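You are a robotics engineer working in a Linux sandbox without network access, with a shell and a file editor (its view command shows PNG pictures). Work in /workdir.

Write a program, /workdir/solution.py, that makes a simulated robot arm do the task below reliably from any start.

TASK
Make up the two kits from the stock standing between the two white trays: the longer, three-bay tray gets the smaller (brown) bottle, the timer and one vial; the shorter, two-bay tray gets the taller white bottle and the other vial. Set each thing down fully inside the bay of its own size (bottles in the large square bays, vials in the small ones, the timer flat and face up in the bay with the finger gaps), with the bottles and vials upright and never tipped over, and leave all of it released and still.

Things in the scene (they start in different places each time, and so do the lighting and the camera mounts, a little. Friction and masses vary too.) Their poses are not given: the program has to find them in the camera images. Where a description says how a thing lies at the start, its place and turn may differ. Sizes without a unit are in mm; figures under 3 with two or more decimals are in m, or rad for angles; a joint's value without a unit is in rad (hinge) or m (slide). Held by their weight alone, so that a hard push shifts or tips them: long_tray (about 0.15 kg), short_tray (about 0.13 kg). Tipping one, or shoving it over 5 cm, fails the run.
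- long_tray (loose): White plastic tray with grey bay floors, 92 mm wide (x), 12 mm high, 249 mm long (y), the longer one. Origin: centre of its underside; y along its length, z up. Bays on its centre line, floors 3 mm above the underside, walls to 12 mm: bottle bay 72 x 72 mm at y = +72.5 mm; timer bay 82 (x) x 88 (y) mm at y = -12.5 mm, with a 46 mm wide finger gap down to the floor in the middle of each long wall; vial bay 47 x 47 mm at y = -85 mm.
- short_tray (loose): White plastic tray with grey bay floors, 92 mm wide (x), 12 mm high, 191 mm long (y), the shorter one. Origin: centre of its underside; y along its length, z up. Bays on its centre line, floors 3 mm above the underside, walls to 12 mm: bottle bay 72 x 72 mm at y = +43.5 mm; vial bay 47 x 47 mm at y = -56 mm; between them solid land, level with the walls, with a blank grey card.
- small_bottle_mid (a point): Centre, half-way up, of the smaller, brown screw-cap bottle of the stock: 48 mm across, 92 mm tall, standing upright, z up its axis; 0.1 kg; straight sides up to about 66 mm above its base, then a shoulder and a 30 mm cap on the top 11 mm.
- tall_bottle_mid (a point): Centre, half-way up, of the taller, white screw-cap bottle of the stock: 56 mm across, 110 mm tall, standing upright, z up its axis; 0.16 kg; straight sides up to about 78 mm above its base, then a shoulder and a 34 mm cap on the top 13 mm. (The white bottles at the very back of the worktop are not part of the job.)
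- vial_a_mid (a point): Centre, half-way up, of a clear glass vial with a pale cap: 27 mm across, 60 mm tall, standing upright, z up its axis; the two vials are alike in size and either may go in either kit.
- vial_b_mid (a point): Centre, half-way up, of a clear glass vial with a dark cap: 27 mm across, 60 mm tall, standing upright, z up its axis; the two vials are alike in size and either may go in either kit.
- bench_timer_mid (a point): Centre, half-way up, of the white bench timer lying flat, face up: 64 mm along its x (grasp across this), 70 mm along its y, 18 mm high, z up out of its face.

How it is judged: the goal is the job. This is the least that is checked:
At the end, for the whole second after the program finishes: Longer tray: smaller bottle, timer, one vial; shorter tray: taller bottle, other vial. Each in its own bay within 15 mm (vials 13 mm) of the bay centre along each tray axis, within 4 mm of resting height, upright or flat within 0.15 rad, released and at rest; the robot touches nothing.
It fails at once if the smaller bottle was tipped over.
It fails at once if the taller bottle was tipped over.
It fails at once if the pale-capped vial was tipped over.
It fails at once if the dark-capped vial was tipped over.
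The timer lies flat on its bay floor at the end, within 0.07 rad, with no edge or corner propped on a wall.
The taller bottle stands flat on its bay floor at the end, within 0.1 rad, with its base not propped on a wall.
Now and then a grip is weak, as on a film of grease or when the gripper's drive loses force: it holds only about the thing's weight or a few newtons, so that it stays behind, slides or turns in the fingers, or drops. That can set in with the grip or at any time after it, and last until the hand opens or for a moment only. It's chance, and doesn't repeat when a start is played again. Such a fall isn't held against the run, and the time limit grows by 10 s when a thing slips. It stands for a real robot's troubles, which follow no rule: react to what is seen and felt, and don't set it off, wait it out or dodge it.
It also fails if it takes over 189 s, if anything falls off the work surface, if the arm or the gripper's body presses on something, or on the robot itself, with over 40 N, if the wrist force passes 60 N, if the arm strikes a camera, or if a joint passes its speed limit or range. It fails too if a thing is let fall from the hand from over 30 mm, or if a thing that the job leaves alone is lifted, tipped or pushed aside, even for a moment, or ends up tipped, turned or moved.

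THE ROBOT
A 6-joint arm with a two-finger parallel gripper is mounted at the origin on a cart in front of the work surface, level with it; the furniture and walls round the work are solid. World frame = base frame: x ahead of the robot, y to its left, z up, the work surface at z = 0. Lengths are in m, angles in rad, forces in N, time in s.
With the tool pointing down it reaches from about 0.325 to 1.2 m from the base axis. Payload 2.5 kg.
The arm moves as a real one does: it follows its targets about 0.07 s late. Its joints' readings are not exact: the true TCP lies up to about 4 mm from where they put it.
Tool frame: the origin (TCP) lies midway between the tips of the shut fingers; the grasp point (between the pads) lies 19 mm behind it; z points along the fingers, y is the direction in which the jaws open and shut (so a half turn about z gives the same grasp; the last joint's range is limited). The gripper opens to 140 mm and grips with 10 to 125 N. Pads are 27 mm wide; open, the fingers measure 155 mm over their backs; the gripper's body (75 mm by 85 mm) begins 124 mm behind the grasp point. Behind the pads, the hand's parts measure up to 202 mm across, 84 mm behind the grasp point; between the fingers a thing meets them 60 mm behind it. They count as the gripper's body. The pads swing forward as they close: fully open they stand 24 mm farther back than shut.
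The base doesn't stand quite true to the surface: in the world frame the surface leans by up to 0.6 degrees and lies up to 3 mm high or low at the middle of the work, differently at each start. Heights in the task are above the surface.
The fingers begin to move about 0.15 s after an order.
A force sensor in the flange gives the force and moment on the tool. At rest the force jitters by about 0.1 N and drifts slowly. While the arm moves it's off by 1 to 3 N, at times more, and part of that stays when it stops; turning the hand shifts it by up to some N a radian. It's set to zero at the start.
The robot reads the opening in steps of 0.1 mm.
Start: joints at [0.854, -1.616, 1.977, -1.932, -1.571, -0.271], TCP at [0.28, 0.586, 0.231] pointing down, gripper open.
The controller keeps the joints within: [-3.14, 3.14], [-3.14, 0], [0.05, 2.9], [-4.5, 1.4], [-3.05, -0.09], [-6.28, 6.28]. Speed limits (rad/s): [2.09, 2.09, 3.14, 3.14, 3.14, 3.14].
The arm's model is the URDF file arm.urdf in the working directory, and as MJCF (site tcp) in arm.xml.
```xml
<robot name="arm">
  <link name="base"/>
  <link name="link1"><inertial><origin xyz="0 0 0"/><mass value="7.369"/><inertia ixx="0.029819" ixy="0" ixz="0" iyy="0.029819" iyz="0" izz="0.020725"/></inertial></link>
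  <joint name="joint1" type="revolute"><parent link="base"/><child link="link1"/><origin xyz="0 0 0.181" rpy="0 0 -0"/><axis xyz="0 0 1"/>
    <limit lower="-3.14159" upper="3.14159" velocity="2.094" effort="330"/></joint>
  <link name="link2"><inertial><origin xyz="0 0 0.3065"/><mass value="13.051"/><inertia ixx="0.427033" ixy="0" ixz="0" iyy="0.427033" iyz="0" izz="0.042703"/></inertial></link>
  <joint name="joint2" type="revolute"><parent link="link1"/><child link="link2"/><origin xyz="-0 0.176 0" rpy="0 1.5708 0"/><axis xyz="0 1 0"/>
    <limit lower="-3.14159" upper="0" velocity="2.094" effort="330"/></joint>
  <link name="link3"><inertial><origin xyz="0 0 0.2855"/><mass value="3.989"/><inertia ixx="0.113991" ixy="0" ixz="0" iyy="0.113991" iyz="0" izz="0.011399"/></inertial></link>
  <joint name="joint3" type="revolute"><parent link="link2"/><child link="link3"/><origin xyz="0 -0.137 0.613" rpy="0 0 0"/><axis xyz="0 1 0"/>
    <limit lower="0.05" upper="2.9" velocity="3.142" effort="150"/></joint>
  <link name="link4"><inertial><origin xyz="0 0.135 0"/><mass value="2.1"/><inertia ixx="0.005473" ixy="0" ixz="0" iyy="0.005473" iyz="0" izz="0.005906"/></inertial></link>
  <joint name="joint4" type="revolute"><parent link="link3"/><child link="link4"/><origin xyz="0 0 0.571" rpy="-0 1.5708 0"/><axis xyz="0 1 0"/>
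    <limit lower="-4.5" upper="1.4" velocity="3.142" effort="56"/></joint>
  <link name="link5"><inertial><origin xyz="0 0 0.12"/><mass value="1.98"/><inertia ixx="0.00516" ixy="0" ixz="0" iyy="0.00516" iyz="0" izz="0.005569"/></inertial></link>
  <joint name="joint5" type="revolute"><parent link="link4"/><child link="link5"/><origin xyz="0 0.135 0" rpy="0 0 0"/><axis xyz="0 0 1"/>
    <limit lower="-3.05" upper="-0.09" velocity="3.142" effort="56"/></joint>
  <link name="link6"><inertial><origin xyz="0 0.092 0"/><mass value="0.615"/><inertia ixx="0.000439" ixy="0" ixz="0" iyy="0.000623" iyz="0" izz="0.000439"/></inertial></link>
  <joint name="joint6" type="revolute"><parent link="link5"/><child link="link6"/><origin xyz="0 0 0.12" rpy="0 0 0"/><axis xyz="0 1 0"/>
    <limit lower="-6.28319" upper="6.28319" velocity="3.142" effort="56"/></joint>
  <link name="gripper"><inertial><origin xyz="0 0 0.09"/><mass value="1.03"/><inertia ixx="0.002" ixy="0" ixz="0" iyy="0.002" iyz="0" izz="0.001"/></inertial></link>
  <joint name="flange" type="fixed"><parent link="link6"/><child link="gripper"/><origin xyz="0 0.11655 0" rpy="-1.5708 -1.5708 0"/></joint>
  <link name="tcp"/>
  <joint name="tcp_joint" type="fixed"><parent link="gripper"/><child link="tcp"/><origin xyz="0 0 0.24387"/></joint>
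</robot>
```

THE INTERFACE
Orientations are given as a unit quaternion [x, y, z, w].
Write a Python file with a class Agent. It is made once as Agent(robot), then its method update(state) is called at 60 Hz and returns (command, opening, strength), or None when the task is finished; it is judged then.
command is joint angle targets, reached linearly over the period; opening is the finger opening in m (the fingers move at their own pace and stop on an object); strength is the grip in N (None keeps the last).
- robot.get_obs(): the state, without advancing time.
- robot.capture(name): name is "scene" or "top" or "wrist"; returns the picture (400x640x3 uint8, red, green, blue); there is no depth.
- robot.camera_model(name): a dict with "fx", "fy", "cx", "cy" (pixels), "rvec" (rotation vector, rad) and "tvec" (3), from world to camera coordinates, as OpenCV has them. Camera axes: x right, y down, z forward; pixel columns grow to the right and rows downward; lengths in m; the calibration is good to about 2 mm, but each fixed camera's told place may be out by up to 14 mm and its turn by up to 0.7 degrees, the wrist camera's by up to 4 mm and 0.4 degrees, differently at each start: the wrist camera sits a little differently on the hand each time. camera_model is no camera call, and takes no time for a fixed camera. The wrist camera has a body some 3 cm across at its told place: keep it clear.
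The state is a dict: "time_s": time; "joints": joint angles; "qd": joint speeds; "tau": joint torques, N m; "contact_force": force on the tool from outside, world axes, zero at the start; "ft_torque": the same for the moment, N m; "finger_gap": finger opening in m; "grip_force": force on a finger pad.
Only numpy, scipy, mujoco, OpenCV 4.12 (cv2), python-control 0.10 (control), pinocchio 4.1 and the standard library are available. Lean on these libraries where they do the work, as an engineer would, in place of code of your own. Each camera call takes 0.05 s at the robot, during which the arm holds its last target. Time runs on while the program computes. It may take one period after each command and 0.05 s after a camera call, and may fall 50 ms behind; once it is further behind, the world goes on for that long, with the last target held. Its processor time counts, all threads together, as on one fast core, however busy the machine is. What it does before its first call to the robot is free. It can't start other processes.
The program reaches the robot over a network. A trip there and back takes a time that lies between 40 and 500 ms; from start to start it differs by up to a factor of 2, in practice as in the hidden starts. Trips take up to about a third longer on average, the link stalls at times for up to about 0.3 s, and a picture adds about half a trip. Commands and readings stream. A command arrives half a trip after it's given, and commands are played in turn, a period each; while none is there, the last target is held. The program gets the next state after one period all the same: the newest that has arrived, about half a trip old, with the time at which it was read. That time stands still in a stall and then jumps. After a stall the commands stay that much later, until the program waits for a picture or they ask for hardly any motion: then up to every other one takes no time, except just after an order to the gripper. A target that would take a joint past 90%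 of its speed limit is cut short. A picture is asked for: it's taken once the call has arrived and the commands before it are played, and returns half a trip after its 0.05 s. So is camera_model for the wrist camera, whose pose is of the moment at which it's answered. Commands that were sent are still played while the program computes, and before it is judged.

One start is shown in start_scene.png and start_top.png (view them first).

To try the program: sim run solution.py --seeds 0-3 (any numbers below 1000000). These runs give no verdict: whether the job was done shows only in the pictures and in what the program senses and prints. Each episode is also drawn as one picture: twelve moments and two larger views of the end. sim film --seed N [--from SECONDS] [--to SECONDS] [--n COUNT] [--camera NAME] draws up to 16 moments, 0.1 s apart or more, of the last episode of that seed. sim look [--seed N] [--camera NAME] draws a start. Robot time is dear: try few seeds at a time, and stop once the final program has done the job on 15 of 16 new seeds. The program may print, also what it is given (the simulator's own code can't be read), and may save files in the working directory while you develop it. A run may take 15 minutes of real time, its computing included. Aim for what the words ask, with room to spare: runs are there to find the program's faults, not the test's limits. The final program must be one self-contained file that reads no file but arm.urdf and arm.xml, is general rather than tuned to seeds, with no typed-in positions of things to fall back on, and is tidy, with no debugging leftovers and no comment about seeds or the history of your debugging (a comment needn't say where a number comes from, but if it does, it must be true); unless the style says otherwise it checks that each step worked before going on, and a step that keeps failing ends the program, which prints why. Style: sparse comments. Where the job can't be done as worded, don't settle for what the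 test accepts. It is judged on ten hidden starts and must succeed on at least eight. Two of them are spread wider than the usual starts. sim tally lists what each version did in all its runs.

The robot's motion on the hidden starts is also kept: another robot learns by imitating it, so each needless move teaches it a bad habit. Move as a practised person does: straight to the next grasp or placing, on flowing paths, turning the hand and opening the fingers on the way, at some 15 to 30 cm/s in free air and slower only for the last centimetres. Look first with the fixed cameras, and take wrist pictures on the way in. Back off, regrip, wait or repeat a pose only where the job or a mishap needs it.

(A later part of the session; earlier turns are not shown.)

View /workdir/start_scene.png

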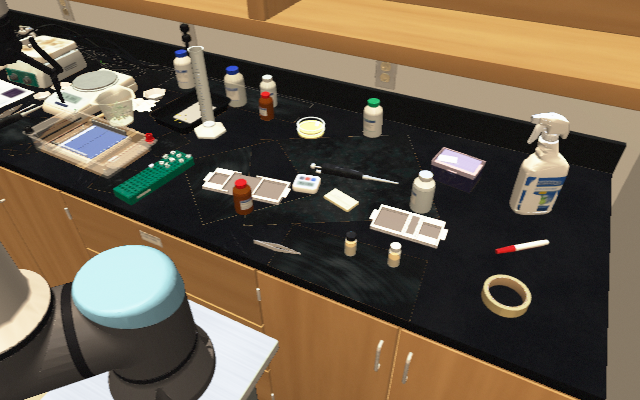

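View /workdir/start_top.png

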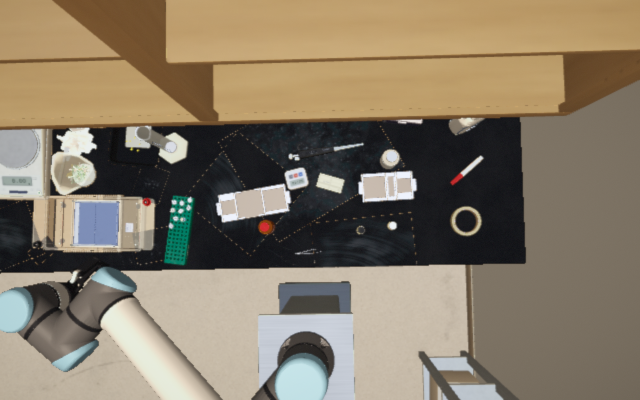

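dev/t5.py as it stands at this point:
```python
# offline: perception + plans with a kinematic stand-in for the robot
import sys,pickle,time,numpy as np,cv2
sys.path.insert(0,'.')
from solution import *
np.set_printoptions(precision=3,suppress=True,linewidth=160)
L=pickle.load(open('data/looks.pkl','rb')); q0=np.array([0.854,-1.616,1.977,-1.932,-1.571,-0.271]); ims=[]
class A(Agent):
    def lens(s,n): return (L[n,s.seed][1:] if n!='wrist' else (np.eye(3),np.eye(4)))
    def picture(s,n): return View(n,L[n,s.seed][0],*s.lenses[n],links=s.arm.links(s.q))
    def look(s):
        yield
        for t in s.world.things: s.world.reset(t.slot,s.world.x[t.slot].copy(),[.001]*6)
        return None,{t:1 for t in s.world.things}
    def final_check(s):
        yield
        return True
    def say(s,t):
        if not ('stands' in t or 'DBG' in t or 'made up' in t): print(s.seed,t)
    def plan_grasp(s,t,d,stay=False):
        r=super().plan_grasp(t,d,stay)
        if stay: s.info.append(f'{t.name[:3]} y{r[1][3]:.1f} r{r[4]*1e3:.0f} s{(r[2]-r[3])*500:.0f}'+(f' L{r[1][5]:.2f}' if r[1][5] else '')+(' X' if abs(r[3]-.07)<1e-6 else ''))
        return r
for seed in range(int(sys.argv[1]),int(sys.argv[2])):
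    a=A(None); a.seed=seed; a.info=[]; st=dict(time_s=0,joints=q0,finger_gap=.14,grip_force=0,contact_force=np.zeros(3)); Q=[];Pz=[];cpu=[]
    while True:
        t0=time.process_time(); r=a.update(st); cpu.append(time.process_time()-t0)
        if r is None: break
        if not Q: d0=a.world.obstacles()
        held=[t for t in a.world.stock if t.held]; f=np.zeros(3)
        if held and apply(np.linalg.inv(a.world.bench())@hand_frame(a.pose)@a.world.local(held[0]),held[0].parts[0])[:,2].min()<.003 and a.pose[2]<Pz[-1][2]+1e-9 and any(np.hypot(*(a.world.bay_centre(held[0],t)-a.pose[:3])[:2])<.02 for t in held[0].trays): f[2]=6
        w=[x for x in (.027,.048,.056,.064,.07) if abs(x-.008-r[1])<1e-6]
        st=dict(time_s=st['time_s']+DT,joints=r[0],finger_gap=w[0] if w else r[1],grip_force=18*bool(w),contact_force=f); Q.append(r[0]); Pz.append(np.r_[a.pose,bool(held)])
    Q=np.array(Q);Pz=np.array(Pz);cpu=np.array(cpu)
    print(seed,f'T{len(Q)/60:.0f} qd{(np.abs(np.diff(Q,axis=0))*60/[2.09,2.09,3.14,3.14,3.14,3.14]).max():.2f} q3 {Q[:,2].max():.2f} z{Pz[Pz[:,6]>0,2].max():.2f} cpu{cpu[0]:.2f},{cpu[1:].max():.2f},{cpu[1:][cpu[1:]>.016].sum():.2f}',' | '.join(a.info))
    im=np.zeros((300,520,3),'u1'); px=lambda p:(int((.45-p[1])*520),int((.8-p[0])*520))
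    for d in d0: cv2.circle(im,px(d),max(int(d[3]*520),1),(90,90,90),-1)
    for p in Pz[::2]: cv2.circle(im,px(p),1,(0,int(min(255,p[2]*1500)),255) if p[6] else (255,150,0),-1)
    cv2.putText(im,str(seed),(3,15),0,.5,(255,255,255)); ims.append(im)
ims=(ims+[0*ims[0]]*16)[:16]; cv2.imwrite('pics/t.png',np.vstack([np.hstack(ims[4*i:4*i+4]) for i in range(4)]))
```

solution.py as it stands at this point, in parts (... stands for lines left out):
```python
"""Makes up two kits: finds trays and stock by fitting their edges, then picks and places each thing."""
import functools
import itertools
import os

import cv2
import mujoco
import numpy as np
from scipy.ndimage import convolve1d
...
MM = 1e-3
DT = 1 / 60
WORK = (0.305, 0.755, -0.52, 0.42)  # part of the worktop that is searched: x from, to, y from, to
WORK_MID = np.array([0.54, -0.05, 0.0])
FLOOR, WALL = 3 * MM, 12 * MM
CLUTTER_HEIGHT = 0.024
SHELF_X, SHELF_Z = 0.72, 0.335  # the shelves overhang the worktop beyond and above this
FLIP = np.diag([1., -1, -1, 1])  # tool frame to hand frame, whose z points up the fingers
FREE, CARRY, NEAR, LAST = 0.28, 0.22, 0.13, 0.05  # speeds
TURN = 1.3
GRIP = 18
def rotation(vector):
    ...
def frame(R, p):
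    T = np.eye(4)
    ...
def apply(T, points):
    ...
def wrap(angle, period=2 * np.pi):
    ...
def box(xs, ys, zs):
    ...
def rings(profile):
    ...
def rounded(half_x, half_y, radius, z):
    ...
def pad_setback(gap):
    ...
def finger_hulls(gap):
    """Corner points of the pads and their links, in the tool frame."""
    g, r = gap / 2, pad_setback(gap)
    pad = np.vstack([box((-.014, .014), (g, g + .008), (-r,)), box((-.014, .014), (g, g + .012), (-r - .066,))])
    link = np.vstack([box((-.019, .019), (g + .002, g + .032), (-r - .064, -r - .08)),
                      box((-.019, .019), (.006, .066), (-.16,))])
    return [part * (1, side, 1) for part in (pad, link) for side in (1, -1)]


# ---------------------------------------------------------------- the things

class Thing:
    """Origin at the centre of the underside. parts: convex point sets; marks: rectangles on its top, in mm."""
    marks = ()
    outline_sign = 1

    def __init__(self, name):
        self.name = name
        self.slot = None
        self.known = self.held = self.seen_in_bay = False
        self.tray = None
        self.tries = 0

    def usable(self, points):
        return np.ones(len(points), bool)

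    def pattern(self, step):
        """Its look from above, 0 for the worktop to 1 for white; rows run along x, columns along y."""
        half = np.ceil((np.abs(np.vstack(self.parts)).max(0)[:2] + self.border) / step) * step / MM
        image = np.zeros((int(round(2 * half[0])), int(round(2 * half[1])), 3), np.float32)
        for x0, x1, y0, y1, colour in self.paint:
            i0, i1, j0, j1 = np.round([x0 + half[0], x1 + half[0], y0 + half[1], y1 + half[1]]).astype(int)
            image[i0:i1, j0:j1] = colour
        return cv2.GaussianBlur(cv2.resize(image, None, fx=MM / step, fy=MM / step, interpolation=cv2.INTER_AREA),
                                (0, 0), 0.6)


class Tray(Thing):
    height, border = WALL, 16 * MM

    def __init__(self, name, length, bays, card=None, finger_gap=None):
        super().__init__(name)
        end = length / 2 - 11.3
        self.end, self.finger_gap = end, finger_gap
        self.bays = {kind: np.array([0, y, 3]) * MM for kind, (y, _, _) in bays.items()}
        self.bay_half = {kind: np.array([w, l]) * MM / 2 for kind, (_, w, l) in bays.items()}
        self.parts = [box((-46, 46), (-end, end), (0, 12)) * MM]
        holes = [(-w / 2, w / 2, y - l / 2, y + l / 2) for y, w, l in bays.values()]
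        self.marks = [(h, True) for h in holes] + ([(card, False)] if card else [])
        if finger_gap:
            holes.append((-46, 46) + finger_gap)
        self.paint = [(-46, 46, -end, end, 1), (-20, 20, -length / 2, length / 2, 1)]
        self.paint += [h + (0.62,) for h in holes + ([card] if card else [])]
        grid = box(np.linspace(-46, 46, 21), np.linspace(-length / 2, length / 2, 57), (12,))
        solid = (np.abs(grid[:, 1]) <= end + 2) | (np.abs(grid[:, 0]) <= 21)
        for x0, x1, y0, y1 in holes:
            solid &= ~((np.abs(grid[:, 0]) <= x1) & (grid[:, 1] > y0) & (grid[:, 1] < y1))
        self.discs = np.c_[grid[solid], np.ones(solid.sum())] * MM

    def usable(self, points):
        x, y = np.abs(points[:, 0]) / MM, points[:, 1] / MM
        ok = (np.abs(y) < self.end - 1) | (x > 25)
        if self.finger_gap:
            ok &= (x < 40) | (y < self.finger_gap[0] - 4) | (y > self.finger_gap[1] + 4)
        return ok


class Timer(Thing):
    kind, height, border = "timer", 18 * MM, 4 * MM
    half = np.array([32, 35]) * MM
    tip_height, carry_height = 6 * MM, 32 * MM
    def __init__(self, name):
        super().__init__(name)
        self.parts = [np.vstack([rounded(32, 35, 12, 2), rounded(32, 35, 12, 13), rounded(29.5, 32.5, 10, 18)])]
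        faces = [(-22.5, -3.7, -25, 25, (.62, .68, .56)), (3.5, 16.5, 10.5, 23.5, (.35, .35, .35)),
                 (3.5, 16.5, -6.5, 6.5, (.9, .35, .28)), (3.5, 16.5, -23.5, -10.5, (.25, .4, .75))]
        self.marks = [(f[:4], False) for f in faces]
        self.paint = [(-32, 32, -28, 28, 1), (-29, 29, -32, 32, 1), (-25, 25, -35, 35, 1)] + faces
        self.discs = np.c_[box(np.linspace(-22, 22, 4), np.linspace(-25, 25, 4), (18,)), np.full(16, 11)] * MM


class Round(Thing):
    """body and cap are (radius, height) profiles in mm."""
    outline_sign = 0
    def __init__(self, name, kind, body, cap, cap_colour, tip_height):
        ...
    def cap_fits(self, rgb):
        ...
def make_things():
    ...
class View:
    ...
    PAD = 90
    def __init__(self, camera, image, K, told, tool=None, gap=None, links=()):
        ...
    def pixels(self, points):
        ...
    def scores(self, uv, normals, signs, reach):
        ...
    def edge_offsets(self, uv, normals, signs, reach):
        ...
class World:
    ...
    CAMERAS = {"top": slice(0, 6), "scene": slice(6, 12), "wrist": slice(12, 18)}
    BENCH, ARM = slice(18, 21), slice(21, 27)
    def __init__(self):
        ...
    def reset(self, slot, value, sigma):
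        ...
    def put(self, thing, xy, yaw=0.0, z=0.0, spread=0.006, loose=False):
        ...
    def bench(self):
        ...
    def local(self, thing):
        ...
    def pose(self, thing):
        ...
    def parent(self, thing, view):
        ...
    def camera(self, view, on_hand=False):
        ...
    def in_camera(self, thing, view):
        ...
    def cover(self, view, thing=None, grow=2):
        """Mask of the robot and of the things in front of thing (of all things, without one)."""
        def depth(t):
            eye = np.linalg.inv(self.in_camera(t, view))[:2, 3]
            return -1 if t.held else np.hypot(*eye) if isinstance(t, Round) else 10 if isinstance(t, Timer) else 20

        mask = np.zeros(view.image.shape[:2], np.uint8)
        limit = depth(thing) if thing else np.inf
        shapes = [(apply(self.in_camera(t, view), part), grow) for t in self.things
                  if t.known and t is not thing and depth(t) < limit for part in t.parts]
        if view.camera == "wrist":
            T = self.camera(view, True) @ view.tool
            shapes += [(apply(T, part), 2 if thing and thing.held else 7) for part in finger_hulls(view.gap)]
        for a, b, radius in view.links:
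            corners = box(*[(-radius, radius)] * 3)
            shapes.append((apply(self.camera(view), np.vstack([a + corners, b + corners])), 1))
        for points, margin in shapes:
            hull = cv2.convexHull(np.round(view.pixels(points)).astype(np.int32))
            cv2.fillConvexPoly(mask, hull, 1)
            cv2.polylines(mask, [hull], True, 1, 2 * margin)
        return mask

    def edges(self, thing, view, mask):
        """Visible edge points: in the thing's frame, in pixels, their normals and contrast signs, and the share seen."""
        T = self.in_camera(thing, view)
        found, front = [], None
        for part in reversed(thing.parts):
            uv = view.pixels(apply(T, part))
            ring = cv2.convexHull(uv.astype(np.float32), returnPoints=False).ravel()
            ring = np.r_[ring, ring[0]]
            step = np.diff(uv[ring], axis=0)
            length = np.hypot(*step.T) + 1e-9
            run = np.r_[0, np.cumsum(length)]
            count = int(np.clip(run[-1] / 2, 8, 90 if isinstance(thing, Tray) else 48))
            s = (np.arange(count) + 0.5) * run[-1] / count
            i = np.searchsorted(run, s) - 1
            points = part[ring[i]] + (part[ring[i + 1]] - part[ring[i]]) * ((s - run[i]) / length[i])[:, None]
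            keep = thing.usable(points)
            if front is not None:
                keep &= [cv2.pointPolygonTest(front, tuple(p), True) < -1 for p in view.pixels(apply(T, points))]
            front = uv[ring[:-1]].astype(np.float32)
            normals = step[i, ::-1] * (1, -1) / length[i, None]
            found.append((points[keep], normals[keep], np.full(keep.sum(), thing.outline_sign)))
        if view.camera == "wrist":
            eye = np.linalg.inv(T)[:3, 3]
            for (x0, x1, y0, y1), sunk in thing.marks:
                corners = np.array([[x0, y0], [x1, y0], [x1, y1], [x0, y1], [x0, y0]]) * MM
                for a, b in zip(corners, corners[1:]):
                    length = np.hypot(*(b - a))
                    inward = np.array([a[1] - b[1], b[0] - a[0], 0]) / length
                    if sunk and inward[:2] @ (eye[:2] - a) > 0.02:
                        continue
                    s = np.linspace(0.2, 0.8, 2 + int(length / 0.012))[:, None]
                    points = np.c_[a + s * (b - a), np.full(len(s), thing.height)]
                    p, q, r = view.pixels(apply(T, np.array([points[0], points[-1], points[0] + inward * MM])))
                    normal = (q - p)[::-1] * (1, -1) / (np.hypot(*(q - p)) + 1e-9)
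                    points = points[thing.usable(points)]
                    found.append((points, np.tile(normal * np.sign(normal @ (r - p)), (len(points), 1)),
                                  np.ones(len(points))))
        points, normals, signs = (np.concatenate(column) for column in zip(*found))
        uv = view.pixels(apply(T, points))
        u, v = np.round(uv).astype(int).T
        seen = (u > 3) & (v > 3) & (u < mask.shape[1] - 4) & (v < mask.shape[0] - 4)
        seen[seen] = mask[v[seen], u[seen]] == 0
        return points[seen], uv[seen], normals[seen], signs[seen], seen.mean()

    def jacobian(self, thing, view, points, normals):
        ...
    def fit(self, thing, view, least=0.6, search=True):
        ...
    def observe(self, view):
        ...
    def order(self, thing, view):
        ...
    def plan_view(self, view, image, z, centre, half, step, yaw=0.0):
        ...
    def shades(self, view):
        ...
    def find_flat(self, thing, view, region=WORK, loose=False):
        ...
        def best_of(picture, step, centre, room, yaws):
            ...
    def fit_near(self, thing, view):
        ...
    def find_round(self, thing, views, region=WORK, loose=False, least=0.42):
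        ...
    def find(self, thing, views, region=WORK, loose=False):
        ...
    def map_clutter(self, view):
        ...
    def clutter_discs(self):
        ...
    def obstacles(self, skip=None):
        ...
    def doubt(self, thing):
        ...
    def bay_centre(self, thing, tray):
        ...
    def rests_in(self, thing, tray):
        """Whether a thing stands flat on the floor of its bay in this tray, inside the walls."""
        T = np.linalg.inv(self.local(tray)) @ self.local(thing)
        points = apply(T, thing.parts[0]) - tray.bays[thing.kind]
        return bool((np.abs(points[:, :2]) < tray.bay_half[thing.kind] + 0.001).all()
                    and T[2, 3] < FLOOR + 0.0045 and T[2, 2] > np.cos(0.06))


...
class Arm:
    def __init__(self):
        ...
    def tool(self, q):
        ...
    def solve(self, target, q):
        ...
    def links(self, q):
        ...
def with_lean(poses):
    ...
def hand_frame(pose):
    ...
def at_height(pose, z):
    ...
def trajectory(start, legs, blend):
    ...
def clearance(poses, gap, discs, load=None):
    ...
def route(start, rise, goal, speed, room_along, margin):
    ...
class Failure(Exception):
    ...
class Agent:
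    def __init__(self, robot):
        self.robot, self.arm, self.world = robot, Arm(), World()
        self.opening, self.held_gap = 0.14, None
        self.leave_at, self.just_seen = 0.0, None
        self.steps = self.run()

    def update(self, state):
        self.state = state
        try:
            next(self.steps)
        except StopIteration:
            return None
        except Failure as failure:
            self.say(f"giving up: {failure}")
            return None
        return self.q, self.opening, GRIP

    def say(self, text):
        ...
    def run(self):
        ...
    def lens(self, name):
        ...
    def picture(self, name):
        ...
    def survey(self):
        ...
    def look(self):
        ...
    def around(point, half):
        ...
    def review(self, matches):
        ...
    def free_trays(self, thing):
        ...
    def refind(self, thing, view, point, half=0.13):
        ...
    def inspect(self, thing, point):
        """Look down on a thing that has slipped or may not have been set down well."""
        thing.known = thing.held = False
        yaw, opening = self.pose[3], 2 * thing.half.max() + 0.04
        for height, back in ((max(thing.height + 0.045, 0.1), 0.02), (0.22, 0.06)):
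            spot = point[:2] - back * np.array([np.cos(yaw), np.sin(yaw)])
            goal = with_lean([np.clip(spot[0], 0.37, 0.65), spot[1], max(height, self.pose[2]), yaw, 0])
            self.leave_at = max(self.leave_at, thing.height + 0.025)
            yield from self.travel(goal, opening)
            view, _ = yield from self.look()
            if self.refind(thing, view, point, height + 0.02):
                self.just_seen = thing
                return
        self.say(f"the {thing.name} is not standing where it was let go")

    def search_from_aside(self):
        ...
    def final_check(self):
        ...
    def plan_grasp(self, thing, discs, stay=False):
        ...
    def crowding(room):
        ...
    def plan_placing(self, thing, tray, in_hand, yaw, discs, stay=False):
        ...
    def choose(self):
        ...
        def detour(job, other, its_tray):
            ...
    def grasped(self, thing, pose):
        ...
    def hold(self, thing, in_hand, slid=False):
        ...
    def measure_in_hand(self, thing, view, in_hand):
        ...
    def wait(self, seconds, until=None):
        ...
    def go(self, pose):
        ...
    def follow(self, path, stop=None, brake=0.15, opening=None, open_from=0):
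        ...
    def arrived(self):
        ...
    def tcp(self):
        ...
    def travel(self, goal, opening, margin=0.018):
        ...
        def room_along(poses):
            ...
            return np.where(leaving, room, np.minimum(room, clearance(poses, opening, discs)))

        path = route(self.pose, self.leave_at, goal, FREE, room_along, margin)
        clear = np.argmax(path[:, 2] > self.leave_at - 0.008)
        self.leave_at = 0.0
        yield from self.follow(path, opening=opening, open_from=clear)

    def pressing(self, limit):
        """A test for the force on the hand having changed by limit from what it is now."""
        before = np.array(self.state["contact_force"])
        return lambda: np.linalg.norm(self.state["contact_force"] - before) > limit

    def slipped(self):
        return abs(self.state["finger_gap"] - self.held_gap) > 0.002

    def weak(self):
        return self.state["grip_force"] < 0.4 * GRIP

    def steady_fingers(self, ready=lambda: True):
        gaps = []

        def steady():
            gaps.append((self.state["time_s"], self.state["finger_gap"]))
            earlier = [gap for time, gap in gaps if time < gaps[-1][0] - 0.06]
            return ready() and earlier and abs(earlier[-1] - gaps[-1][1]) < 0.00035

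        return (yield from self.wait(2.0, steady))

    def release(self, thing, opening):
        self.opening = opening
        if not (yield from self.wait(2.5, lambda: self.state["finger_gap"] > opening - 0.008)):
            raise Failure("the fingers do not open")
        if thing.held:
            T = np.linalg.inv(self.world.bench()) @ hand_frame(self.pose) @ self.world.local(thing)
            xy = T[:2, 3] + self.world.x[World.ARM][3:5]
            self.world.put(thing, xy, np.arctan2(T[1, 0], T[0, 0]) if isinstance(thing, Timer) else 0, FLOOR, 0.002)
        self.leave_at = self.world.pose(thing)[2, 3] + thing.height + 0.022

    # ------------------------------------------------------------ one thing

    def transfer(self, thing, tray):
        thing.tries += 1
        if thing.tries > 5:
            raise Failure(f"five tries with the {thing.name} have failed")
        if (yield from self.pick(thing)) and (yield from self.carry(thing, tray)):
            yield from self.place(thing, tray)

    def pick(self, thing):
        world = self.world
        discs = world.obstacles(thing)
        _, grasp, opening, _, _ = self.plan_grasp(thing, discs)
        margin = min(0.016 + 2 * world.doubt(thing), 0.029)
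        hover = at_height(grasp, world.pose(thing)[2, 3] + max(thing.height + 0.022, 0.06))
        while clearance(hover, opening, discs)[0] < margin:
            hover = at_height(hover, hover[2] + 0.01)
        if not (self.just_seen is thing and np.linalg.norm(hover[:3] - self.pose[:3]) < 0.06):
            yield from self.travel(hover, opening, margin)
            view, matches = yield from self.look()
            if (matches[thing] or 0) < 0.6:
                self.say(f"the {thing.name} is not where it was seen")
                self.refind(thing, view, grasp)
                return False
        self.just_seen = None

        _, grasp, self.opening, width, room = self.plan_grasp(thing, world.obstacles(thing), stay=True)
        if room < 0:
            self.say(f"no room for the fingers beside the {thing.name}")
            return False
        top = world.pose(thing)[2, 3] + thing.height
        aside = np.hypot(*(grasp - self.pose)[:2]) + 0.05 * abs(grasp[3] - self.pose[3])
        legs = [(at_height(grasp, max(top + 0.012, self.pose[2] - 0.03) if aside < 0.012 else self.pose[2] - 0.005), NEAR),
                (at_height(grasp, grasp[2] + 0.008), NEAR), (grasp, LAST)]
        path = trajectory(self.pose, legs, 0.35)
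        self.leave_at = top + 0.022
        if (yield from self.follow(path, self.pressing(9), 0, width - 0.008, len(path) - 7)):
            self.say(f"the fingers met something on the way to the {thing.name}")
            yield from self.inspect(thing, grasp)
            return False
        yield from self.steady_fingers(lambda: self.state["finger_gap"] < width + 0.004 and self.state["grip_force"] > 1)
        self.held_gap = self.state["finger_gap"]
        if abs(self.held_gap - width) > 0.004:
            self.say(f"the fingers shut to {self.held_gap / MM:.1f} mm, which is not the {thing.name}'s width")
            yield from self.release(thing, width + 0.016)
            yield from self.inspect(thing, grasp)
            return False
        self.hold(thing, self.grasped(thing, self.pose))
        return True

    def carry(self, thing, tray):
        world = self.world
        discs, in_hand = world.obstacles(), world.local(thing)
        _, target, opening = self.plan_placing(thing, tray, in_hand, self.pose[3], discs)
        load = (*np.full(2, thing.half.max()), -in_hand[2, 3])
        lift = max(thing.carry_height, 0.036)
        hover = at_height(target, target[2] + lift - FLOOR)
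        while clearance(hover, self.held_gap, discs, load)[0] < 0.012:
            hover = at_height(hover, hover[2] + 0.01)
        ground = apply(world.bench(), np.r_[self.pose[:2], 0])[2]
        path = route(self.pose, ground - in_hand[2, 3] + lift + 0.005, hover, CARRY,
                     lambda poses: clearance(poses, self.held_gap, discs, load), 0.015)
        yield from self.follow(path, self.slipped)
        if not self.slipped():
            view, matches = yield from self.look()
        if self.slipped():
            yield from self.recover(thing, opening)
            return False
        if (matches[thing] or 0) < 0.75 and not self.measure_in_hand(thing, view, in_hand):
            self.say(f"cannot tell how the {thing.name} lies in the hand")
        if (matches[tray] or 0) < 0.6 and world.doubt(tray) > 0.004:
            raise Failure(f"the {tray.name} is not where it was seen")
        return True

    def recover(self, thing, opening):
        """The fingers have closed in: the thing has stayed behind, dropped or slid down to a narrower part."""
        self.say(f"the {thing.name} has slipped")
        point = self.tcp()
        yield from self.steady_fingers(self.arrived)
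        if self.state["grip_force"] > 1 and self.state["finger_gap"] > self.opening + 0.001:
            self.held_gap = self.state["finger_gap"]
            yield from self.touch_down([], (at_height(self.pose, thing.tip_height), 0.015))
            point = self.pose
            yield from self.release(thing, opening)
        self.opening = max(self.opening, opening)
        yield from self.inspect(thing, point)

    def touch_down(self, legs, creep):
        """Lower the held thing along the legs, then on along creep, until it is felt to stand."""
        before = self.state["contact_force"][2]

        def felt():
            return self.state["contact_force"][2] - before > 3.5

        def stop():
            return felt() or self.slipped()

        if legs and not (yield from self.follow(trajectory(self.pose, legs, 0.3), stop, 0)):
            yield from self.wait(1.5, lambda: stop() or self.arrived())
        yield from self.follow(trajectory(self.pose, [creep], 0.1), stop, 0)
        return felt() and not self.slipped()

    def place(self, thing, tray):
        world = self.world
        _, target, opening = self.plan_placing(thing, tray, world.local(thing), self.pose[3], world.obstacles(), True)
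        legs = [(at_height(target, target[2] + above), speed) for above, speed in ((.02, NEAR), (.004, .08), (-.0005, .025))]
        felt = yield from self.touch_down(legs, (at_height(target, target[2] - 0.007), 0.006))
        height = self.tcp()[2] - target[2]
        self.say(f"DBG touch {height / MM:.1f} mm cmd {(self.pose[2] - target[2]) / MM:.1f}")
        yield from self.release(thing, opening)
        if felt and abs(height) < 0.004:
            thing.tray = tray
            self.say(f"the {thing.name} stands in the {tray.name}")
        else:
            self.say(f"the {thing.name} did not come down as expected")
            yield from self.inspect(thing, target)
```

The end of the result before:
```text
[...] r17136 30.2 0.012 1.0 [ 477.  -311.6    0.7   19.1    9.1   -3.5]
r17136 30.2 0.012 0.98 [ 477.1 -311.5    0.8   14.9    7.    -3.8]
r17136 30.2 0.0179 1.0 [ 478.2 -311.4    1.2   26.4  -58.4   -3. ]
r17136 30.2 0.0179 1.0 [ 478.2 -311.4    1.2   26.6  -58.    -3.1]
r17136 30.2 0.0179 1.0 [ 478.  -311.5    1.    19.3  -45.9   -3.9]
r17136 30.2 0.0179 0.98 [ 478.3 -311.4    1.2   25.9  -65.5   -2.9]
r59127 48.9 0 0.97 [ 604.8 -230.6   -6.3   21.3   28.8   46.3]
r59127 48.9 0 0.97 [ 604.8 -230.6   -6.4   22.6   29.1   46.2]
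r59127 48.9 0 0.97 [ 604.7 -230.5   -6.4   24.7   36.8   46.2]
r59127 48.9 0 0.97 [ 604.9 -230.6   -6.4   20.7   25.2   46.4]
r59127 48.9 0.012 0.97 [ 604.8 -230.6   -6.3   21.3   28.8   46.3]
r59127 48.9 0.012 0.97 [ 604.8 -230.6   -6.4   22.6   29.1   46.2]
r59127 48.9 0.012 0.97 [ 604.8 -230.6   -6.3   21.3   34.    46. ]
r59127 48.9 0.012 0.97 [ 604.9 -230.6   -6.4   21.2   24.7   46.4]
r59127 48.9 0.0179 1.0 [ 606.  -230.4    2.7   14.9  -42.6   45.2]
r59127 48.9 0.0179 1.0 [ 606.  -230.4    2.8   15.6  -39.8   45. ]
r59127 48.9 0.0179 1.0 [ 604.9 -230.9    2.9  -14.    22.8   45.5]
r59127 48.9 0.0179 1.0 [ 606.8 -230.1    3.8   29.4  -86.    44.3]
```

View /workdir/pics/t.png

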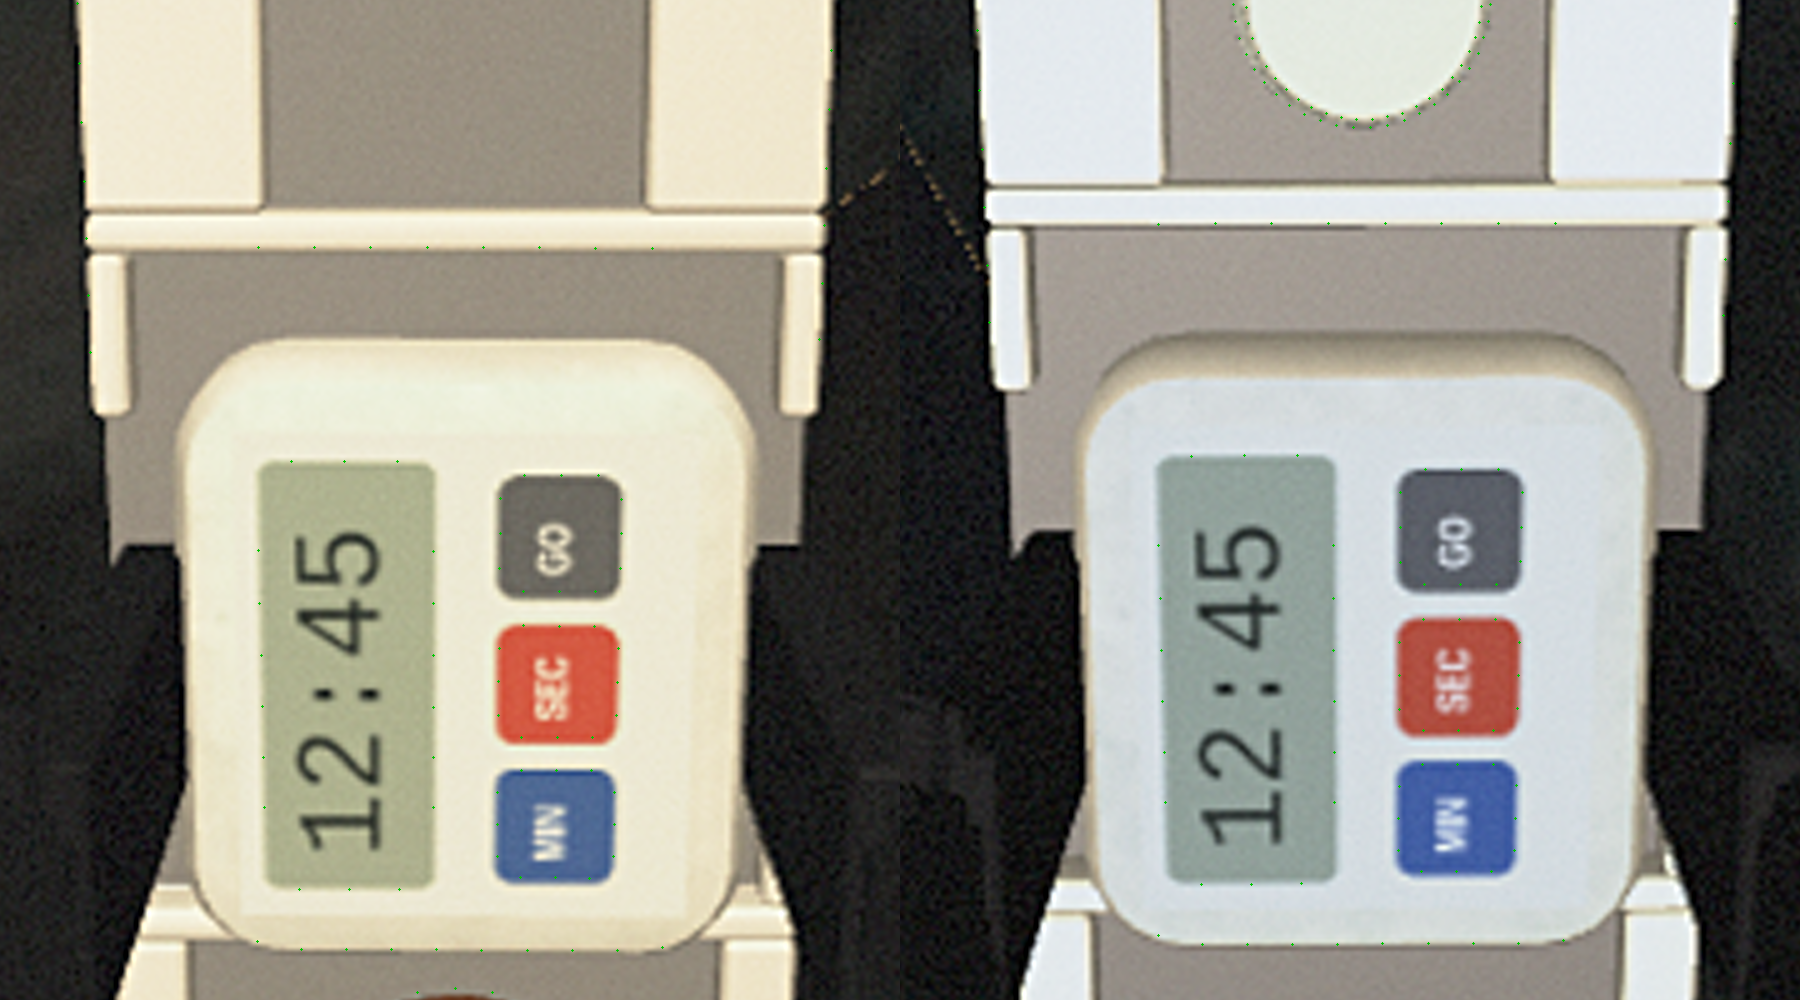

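```bash
cd /workdir; python - <<'E'
s=open('solution.py').read()
def rep(a,b):
    global s
    assert s.count(a)==1,(s.count(a),a); s=s.replace(a,b)
rep("GRIP = 18","GRIP = 12")
rep("[np.vstack([rounded(32, 35, 12, 2), rounded(32, 35, 12, 13), rounded(29.5, 32.5, 10, 18)])]",
    "[np.vstack([rounded(30, 33, 10, 0), rounded(32, 35, 12, 2), rounded(32, 35, 12, 13),\n                                 rounded(29.5, 32.5, 10, 18)])]")
s=s.replace("def usable(self, points):","def usable(self, points, close):")
rep('''np.full(16, 11)] * MM
''','''np.full(16, 11)] * MM

    def usable(self, points, close):
        """From close by, only its face is trusted: shaded sides merge with a bay's grey floor."""
        return points[:, 2] > (0.017 if close else -1)
''')
rep("keep = thing.usable(points)","keep = thing.usable(points, close)")
rep("points = points[thing.usable(points)]","points = points[thing.usable(points, close)]")
rep('''        found, front = [], None
''','''        found, front, close = [], None, view.camera == "wrist"
''')
rep('''        if view.camera == "wrist":
            eye =''','''        if close:
            eye =''')
rep("T[2, 3] < FLOOR + 0.0045 and T[2, 2] > np.cos(0.06)","T[2, 3] < FLOOR + 0.005 and T[2, 2] > np.cos(0.1)")
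rep('''        self.state = state
        try:''','''        self.state = state
        if not self.forces or state["time_s"] > self.forces[-1][0]:
            self.forces.append((state["time_s"], *state["contact_force"]))
        try:''')
rep("        self.steps = self.run()","        self.forces = collections.deque(maxlen=3)\n        self.steps = self.run()")
rep("import functools","import collections\nimport functools")
rep('''    def pressing(self, limit):
        """A test for the force on the hand having changed by limit from what it is now."""
        before = np.array(self.state["contact_force"])
        return lambda: np.linalg.norm(self.state["contact_force"] - before) > limit
''','''    def force(self):
        return np.median(self.forces, axis=0)[1:]

    def clear_of(self, pose, gap, discs, margin, load=None):
        while clearance(pose, gap, discs, load)[0] < margin:
            pose = at_height(pose, pose[2] + 0.008)
        return pose
''')
rep('''    def steady_fingers(''','''    def empty(self):
        return self.state["finger_gap"] < self.opening + 0.001

    def steady_fingers(''')
rep('''            self.leave_at = max(self.leave_at, thing.height + 0.025)
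            yield from self.travel(goal, opening)''','''            self.leave_at = max(self.leave_at, thing.height + 0.025)
            yield from self.travel(self.clear_of(goal, opening, self.world.obstacles(), 0.015), opening)''')
a=s.index("    def transfer(")
s=s[:a]+'''    def transfer(self, thing, tray):
        thing.tries += 1
        if thing.tries > 6:
            raise Failure(f"six tries with the {thing.name} have failed")
        if (yield from self.approach(thing)) and (yield from self.pick(thing)) and (yield from self.carry(thing, tray)):
            yield from self.place(thing, tray)

    def approach(self, thing):
        world = self.world
        discs = world.obstacles(thing)
        _, grasp, opening, _, _ = self.plan_grasp(thing, discs)
        seen, self.just_seen = self.just_seen is thing, None
        if seen and np.hypot(*(grasp - self.pose)[:2]) < 0.06 and abs(grasp[3] - self.pose[3]) < 0.7:
            across = np.linspace(self.pose, at_height(grasp, self.pose[2] - 0.02), 8)
            if clearance(across, max(opening, self.opening), discs).min() > 0.01:
                return True
        margin = min(0.016 + 2 * world.doubt(thing), 0.029)
        hover = at_height(grasp, world.pose(thing)[2, 3] + max(thing.height + 0.022, 0.06))
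        yield from self.travel(self.clear_of(hover, opening, discs, margin), opening, margin)
        view, matches = yield from self.look()
        if (matches[thing] or 0) >= 0.6:
            return True
        self.say(f"the {thing.name} is not where it was seen")
        if self.refind(thing, view, grasp):
            self.just_seen = thing
        return False

    def pick(self, thing):
        _, grasp, opening, width, room = self.plan_grasp(thing, self.world.obstacles(thing), stay=True)
        if room < 0:
            self.say(f"no room for the fingers beside the {thing.name}")
            return False
        top = self.world.pose(thing)[2, 3] + thing.height
        aside = np.hypot(*(grasp - self.pose)[:2]) + 0.05 * abs(grasp[3] - self.pose[3])
        over = max(top + 0.012, self.pose[2] - 0.03) if aside < 0.008 else self.pose[2] - 0.005
        legs = [(at_height(grasp, over), NEAR), (at_height(grasp, grasp[2] + 0.008), NEAR), (grasp, LAST)]
        path = trajectory(self.pose, legs, 0.35)
        self.opening, self.leave_at, before, shut = opening, top + 0.022, self.force(), width - 0.008
        if (yield from self.follow(path, lambda: np.linalg.norm(self.force() - before) > 10, 0, shut, len(path) - 6)):
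            self.say(f"the fingers met something on the way to the {thing.name}")
            self.opening = opening
            yield from self.inspect(thing, grasp)
            return False
        for _ in range(3):
            self.opening = shut
            yield from self.steady_fingers(lambda: self.state["finger_gap"] < width + 0.003)
            self.held_gap = self.state["finger_gap"]
            if abs(self.held_gap - width + 0.001) > 0.004:
                self.say(f"the fingers shut to {self.held_gap / MM:.1f} mm, which is not the {thing.name}'s width")
                break
            if (yield from self.wait(0.15, lambda: not self.weak())):
                self.hold(thing, self.grasped(thing, self.pose))
                return True
            self.say(f"the grip on the {thing.name} is weak")
            yield from self.release(thing, opening)
        yield from self.release(thing, opening)
        yield from self.inspect(thing, grasp)
        return False

    def carry(self, thing, tray):
        """Take it to just above its bay, high enough that the finger tips would clear it if it dropped."""
        world = self.world
        discs, in_hand = world.obstacles(), world.local(thing)
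        _, target, opening = self.plan_placing(thing, tray, in_hand, self.pose[3], discs)
        load = (*np.full(2, thing.half.max()), -in_hand[2, 3])
        hover = self.clear_of(at_height(target, target[2] + thing.carry_height - FLOOR), self.held_gap, discs, .012, load)
        path = route(self.pose, self.pose[2] + thing.carry_height + 0.005, hover, CARRY,
                     lambda poses: clearance(poses, self.held_gap, discs, load), 0.015)

        def trouble():
            return self.slipped() or (self.weak() and np.hypot(*(self.pose - hover)[:2]) > 0.05)

        if (yield from self.follow(path, trouble)):
            self.say(f"the grip on the {thing.name} has given way")
            point = self.tcp()
            yield from self.steady_fingers(self.arrived)
            if self.empty():
                yield from self.look_for_dropped(thing, point, opening)
                return False
            if (yield from self.set_aside(thing, hover, opening)):
                return False
        view, matches = yield from self.look()
        if not self.empty() and (matches[thing] or 0) < 0.75 and not self.measure_in_hand(thing, view, in_hand):
            self.say(f"cannot tell how the {thing.name} lies in the hand")
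        if self.empty():
            self.say(f"the {thing.name} has dropped")
            yield from self.look_for_dropped(thing, self.pose, opening)
            return False
        if (matches[tray] or 0) < 0.6 and world.doubt(tray) > 0.004:
            raise Failure(f"the {tray.name} is not where it was seen")
        return True

    def look_for_dropped(self, thing, point, opening):
        self.opening = opening
        yield from self.inspect(thing, point)

    def set_aside(self, thing, hover, opening):
        """Put a badly held thing on the nearest free spot for a new grip, unless its bay is as near; then go there."""
        world, in_hand = self.world, self.world.local(thing)
        discs, radius = world.obstacles(), np.hypot(*thing.half) if isinstance(thing, Timer) else thing.half[0]
        steps = box(np.arange(-8, 9), np.arange(-8, 9), (0,)) * 0.012
        spots = np.tile(self.pose, (len(steps), 1))
        spots[:, :3] += steps[np.argsort(np.hypot(*steps[:, :2].T))]
        bench = world.bench()
        spots[:, 2] = apply(bench, spots[:, :3] * (1, 1, 0))[:, 2] - in_hand[2, 3]
        free = (clearance(spots, opening, discs, (*thing.half, 0.2)) > 0.004) & (spots[:, 0] > WORK[0] + radius + 0.01)
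        for tray in world.trays:
            free &= (np.abs(apply(np.linalg.inv(world.pose(tray)), spots[:, :3]))[:, :2] > (0.046, tray.end)).any(1)
        free &= with_lean(spots)[:, 5] < self.pose[5] + 0.02
        spot = spots[free.argmax()]
        way = np.hypot(*(spot - self.pose)[:2])
        if np.hypot(*(self.pose[:2] - self.picked_at[:2])) < 0.008:
            spot, way = self.picked_at, 0
        elif not free.any() or np.hypot(*(hover - self.pose)[:2]) < way + 0.03:
            spot = None
        if spot is None or way > 0:
            slide = 0.025 if self.slipped() else 0.01
            goal = at_height(hover if spot is None else spot, max(self.pose[2], -in_hand[2, 3] + WALL + slide + 0.008))
            load = (*np.full(2, thing.half.max()), slide - in_hand[2, 3])
            goal = self.clear_of(goal, opening, discs, 0.004, load)
            yield from self.follow(route(self.pose, 0, goal, NEAR, lambda p: clearance(p, opening, discs, load), 0.008),
                                   self.empty)
            if spot is None:
                return False
            yield from self.wait(1.0, self.arrived)
        if not self.empty():
            yield from self.touch_down(with_lean(spot), 0.06)
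        if not self.empty():
            yield from self.release(thing, opening)
        yield from self.look_for_dropped(thing, self.pose, opening)
        return True

    def touch_down(self, target, speed):
        """Lower the held thing until it is felt to stand; returns how far above the target that was, or None."""
        force, grip = self.force()[2], max(self.state["grip_force"], 0.9 * GRIP)

        def height():
            return self.tcp()[2] - target[2]

        def felt(sure=False):
            push = self.force()[2] - force
            if height() < 0.005:
                return push > 3 or self.state["grip_force"] > grip + 0.3
            return push > (3 if sure else 6)

        def stop():
            return felt() or self.empty()

        for _ in range(3):
            legs = [(at_height(target, target[2] + above), min(limit, speed))
                    for above, limit in ((0.018, NEAR), (0.004, 0.07), (-0.0005, 0.02)) if target[2] + above < self.pose[2]]
            if not (legs and (yield from self.follow(trajectory(self.pose, legs, 0.3), stop, 0))):
                yield from self.wait(1.5, lambda: stop() or self.arrived())
                creep = trajectory(self.pose, [(at_height(target, target[2] - 0.005), 0.004)], 0.1)
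                if not (yield from self.follow(creep, stop, 0)):
                    return None
            if self.empty():
                return None
            if height() < 0.005:
                return height()
            yield from self.wait(0.6, self.arrived)
            if felt(sure=True):
                return height()
        return None

    def place(self, thing, tray):
        world = self.world
        _, target, opening = self.plan_placing(thing, tray, world.local(thing), self.pose[3], world.obstacles(), True)
        height = yield from self.touch_down(target, 0.05 if self.slipped() else NEAR)
        self.say(f"DBG touch {(height or 9) / MM:.1f} mm cmd {(self.pose[2] - target[2]) / MM:.1f}")
        sound = height is not None and abs(height) < 0.004 and not self.slipped()
        yield from self.release(thing, opening)
        if sound:
            thing.tray = tray
            self.say(f"the {thing.name} stands in the {tray.name}")
        else:
            self.say(f"the {thing.name} did not come down as expected")
            yield from self.inspect(thing, target)
'''
rep("                self.hold(thing, self.grasped(thing, self.pose))\n","                self.hold(thing, self.grasped(thing, self.pose))\n                self.picked_at = self.pose\n")
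rep("self.opening, self.held_gap = 0.14, None","self.opening, self.held_gap, self.picked_at = 0.14, None, None")
rep("self.state[\"finger_gap\"] > opening - 0.008","self.state[\"finger_gap\"] > opening - 0.004")
rep("6 * MM, 32 * MM","6 * MM, 36 * MM")
open('solution.py','w').write(s)
E
export OMP_NUM_THREADS=1 OPENBLAS_NUM_THREADS=1; sed -i 's/grip_force=18/grip_force=12/' dev/t5.py; python dev/t5.py 10 13 | cut -c1-170; sim run dev/log.py --seeds 10,11,25,29 2>&1 || true
```

```text
10 T30 qd0.52 q3 2.52 z0.12 cpu0.69,0.17,0.29 dar y1.1 r18 s13 | bro y1.5 r30 s13 | whi y1.5 r30 s13 | pal y1.5 r30 s13 | tim y3.0 r24 s13 X
11 T27 qd0.45 q3 2.48 z0.12 cpu0.67,0.40,0.59 bro y1.1 r30 s13 | pal y1.5 r13 s9 | tim y2.1 r19 s13 L0.03 | dar y1.6 r13 s13 | whi y1.6 r30 s13
12 T29 qd0.27 q3 2.48 z0.12 cpu0.64,0.04,0.20 bro y1.1 r17 s13 | tim y1.5 r17 s13 | pal y1.1 r12 s13 | whi y1.5 r30 s13 | dar y1.5 r30 s13
seed 10: ran (44.95 s, 0.98 s of it while the program computed)
  peaks (forces smoothed over 0.04 s; joint_speed as a share of its limit): {'wrist_N': 24.03, 'joint_speed': 0.52}
  printed:
           scene 0.7 {'short': 0.91, 'long ': 0.96, 'timer': 0.85}
           wrist 4.6 {'brown': 0.92, 'dark-': 0.84, 'timer': 1.0, 'long ': 0.87}
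           wrist 8.9 {'long ': 0.97, 'dark-': 0.98}
      10.3 s  DBG touch -0.6 mm cmd -1.8
      10.7 s  the dark-capped vial stands in the long tray
           wrist 13.0 {'brown': 0.91, 'timer': 1.0, 'long ': 1.0}
           wrist 16.1 {'long ': 1.0, 'brown': 0.96}
      17.2 s  DBG touch 0.3 mm cmd -0.5
      17.6 s  the brown bottle stands in the long tray
           wrist 20.0 {'white': 0.98, 'pale-': 0.96}
           wrist 23.9 {'pale-': 0.98, 'short': 1.0, 'white': 0.89}
      25.5 s  DBG touch -0.7 mm cmd -1.7
      25.9 s  the white bottle stands in the short tray
           wrist 28.2 {'pale-': 0.95, 'short': 0.79}
           wrist 31.9 {'short': 1.0, 'white': 0.5, 'pale-': 1.0}
      32.8 s  DBG touch 0.0 mm cmd -0.5
      33.3 s  the pale-capped vial stands in the short tray
           wrist 36.7 {'brown': 0.89, 'long ': 1.0, 'timer': 0.94}
           wrist 40.4 {'dark-': 0.79, 'long ': 1.0, 'timer': 0.89}
      41.3 s  DBG touch 1.2 mm cmd -0.5
      41.7 s  the timer stands in the long tray
           wrist 43.2 {'dark-': 0.62, 'brown': 0.95, 'long ': 1.0, 'timer': 0.94}
           scene 43.5 {'white': 0.83, 'short': 0.87, 'brown': 0.98, 'pale-': 0.85, 'long ': 0.97, 'timer': 1.0, 'dark-': 0.54}
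      43.5 s  both kits are made up
    /workdir/data/r24567.pkl
    timer [-0.4 -0.5  0.1] True
    brown bottle [-0.6 -1.   0.1] True
    white bottle [ 0.1 -0.5  0. ] True
    pale-capped vial [-0.5 -1.8  0. ] True
    dark-capped vial [-1.3 -1.   0.1] True
    [ 0.8 -5.9 -2.9 -1.3  1.9  2.8  4.2  8.9 -1.2]
seed 11: ran (41.09 s, 1.27 s of it while the program computed)
  peaks (forces smoothed over 0.04 s; joint_speed as a share of its limit): {'wrist_N': 14.68, 'joint_speed': 0.44}
  printed:
           scene 0.6 {'short': 0.96, 'long ': 0.87, 'timer': 1.0}
           wrist 4.4 {'brown': 0.93, 'pale-': 0.95, 'long ': 1.0}
           wrist 7.5 {'timer': 1.0, 'long ': 1.0, 'brown': 0.97}
       8.6 s  DBG touch -0.1 mm cmd -0.5
       9.0 s  the brown bottle stands in the long tray
           wrist 10.8 {'brown': 1.0, 'pale-': 0.95, 'long ': 0.88, 'timer': 0.81}
           wrist 14.5 {'long ': 0.94, 'pale-': 0.96}
      15.9 s  DBG touch -0.6 mm cmd -1.5
      16.3 s  the pale-capped vial stands in the long tray
           wrist 18.3 {'brown': 0.93, 'timer': 1.0, 'long ': 0.76}
           wrist 21.7 {'pale-': 0.62, 'long ': 1.0, 'timer': 0.95}
      22.6 s  DBG touch 0.8 mm cmd -0.5
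      22.9 s  the timer stands in the long tray
           wrist 26.2 {'dark-': 0.97, 'short': 0.94}
           wrist 29.6 {'short': 0.99, 'white': 0.95, 'dark-': 0.96}
      30.5 s  DBG touch 0.2 mm cmd -0.5
      30.9 s  the dark-capped vial stands in the short tray
           wrist 32.6 {'short': 0.7, 'white': 0.97}
           wrist 36.0 {'dark-': 0.89, 'short': 1.0, 'white': 0.9}
      37.2 s  DBG touch 0.3 mm cmd -0.5
      37.6 s  the white bottle stands in the short tray
           wrist 39.1 {'short': 1.0, 'white': 0.88, 'dark-': 0.94}
           scene 39.4 {'short': 0.96, 'brown': 0.98, 'long ': 0.98, 'dark-': 0.77, 'pale-': 0.77, 'timer': 0.58, 'white': 0.83}
           top 39.7 {'long ': 1.0, 'brown': 0.9, 'timer': 0.82, 'pale-': 0.9}
      39.7 s  both kits are made up
    /workdir/data/r15774.pkl
    timer [-0.9 -0.3  0. ] True
    brown bottle [-0.2 -0.8  0. ] True
    white bottle [ 0.6  0.1 -0. ] True
    pale-capped vial [-1.  -0.6  0. ] True
    dark-capped vial [ 0.5 -0.6 -0. ] True
    [-0.   2.9 -0.3  1.3  0.8  3.5 -3.3  2.2 -4.2]
seed 25: ran (48.39 s, 1.25 s of it while the program computed)
  peaks (forces smoothed over 0.04 s; joint_speed as a share of its limit): {'wrist_N': 22.66, 'joint_speed': 0.44}
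  printed:
           scene 0.8 {'short': 1.0, 'long ': 0.93, 'timer': 1.0}
           wrist 5.2 {'pale-': 0.96, 'dark-': 0.95, 'long ': 0.74}
           wrist 9.4 {'short': 0.96, 'brown': 0.87, 'pale-': 0.88}
      11.8 s  DBG touch 9000.0 mm cmd -5.0
      12.3 s  the pale-capped vial did not come down as expected
           wrist 13.7 {'short': 1.0, 'brown': 0.91}
           wrist 15.6 {'white': 0.92, 'short': 0.85, 'brown': 0.9}
           wrist 19.7 {'brown': 0.94, 'pale-': 0.9, 'short': 1.0, 'white': 0.75}
      21.1 s  DBG touch -0.2 mm cmd -0.5
      21.6 s  the white bottle stands in the short tray
           wrist 23.4 {'brown': 0.87, 'white': 0.89, 'short': 1.0}
           wrist 27.9 {'timer': 1.0, 'long ': 0.95, 'brown': 0.93}
      29.0 s  DBG touch 0.1 mm cmd -0.5
      29.5 s  the brown bottle stands in the long tray
           wrist 31.4 {'brown': 0.91, 'dark-': 0.89, 'long ': 1.0}
           wrist 35.2 {'long ': 1.0, 'dark-': 0.93}
      36.9 s  DBG touch -0.7 mm cmd -1.8
      37.4 s  the dark-capped vial stands in the long tray
           wrist 40.0 {'brown': 0.97, 'dark-': 0.88, 'timer': 0.91, 'long ': 1.0}
           wrist 43.9 {'dark-': 0.85, 'long ': 0.98, 'timer': 0.86}
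      44.9 s  DBG touch 0.7 mm cmd -0.5
      45.3 s  the timer stands in the long tray
           wrist 46.9 {'brown': 0.98, 'dark-': 0.81, 'long ': 1.0, 'timer': 1.0}
      46.9 s  both kits are made up
    /workdir/data/r35344.pkl
    timer [-0.5 -0.2  0.1] True
    brown bottle [-0.2 -0.6  0.1] True
    white bottle [-0.1 -0.5  0. ] True
    pale-capped vial [-1.2 -1.3 -4.2] True
    dark-capped vial [-0.9 -0.3  0.1] True
    [ 5.2 -5.  -2.4 -1.5  1.6  1.6 -1.7  9.5 -1.1]
seed 29: ran (49.32 s, 0.93 s of it while the program computed)
  peaks (forces smoothed over 0.04 s; joint_speed as a share of its limit): {'wrist_N': 25.02, 'joint_speed': 0.32}
  printed:
           scene 0.8 {'short': 0.87, 'long ': 0.98, 'timer': 0.91}
           wrist 5.5 {'short': 0.84, 'pale-': 0.94, 'dark-': 1.0, 'timer': 0.88}
           wrist 9.2 {'short': 1.0, 'white': 0.75, 'pale-': 0.94}
      10.2 s  DBG touch -0.1 mm cmd -0.5
      10.6 s  the pale-capped vial stands in the short tray
           wrist 12.5 {'short': 0.97, 'white': 0.94, 'pale-': 0.8, 'dark-': 0.98}
      14.9 s  the grip on the white bottle has given way
           wrist 16.5 {'short': 0.92, 'pale-': 0.79}
           wrist 20.6 {'dark-': 0.76, 'pale-': 0.87, 'short': 1.0, 'white': 0.89}
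      22.5 s  DBG touch -1.2 mm cmd -2.7
      23.1 s  the white bottle stands in the short tray
           wrist 25.3 {'dark-': 1.0, 'white': 0.92, 'short': 0.95}
           wrist 29.8 {'brown': 0.88, 'long ': 0.93, 'dark-': 0.98}
      31.5 s  DBG touch -1.3 mm cmd -2.4
      32.0 s  the dark-capped vial stands in the long tray
           wrist 33.8 {'brown': 0.91, 'dark-': 0.95, 'long ': 0.91}
           wrist 37.5 {'long ': 1.0, 'brown': 0.97}
      38.6 s  DBG touch 0.1 mm cmd -0.5
      39.1 s  the brown bottle stands in the long tray
           wrist 41.0 {'brown': 0.93, 'timer': 1.0, 'long ': 1.0}
           wrist 44.9 {'dark-': 0.73, 'long ': 1.0, 'timer': 0.95}
      45.9 s  DBG touch 0.7 mm cmd -0.5
      46.3 s  the timer stands in the long tray
           wrist 47.9 {'dark-': 0.54, 'brown': 0.95, 'long ': 1.0, 'timer': 1.0}
      47.9 s  both kits are made up
    /workdir/data/r29402.pkl
    timer [-1.2 -0.3  0.1] True
    brown bottle [-0.8 -0.3  0.1] True
    white bottle [ 2.  -0.7  0.1] True
    pale-capped vial [0.5 0.1 0. ] True
    dark-capped vial [-0.9 -0.4  0.1] True
    [ 3.1 -3.  -4.4  1.   1.8  0.9 -8.1  4.1  0.1]
seed 10 drawn, picture: /workdir/pics/film_10_10.png
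seed 11 drawn, picture: /workdir/pics/film_10_11.png
seed 25 drawn, picture: /workdir/pics/film_10_25.png
seed 29 drawn, picture: /workdir/pics/film_10_29.png
4 run
```

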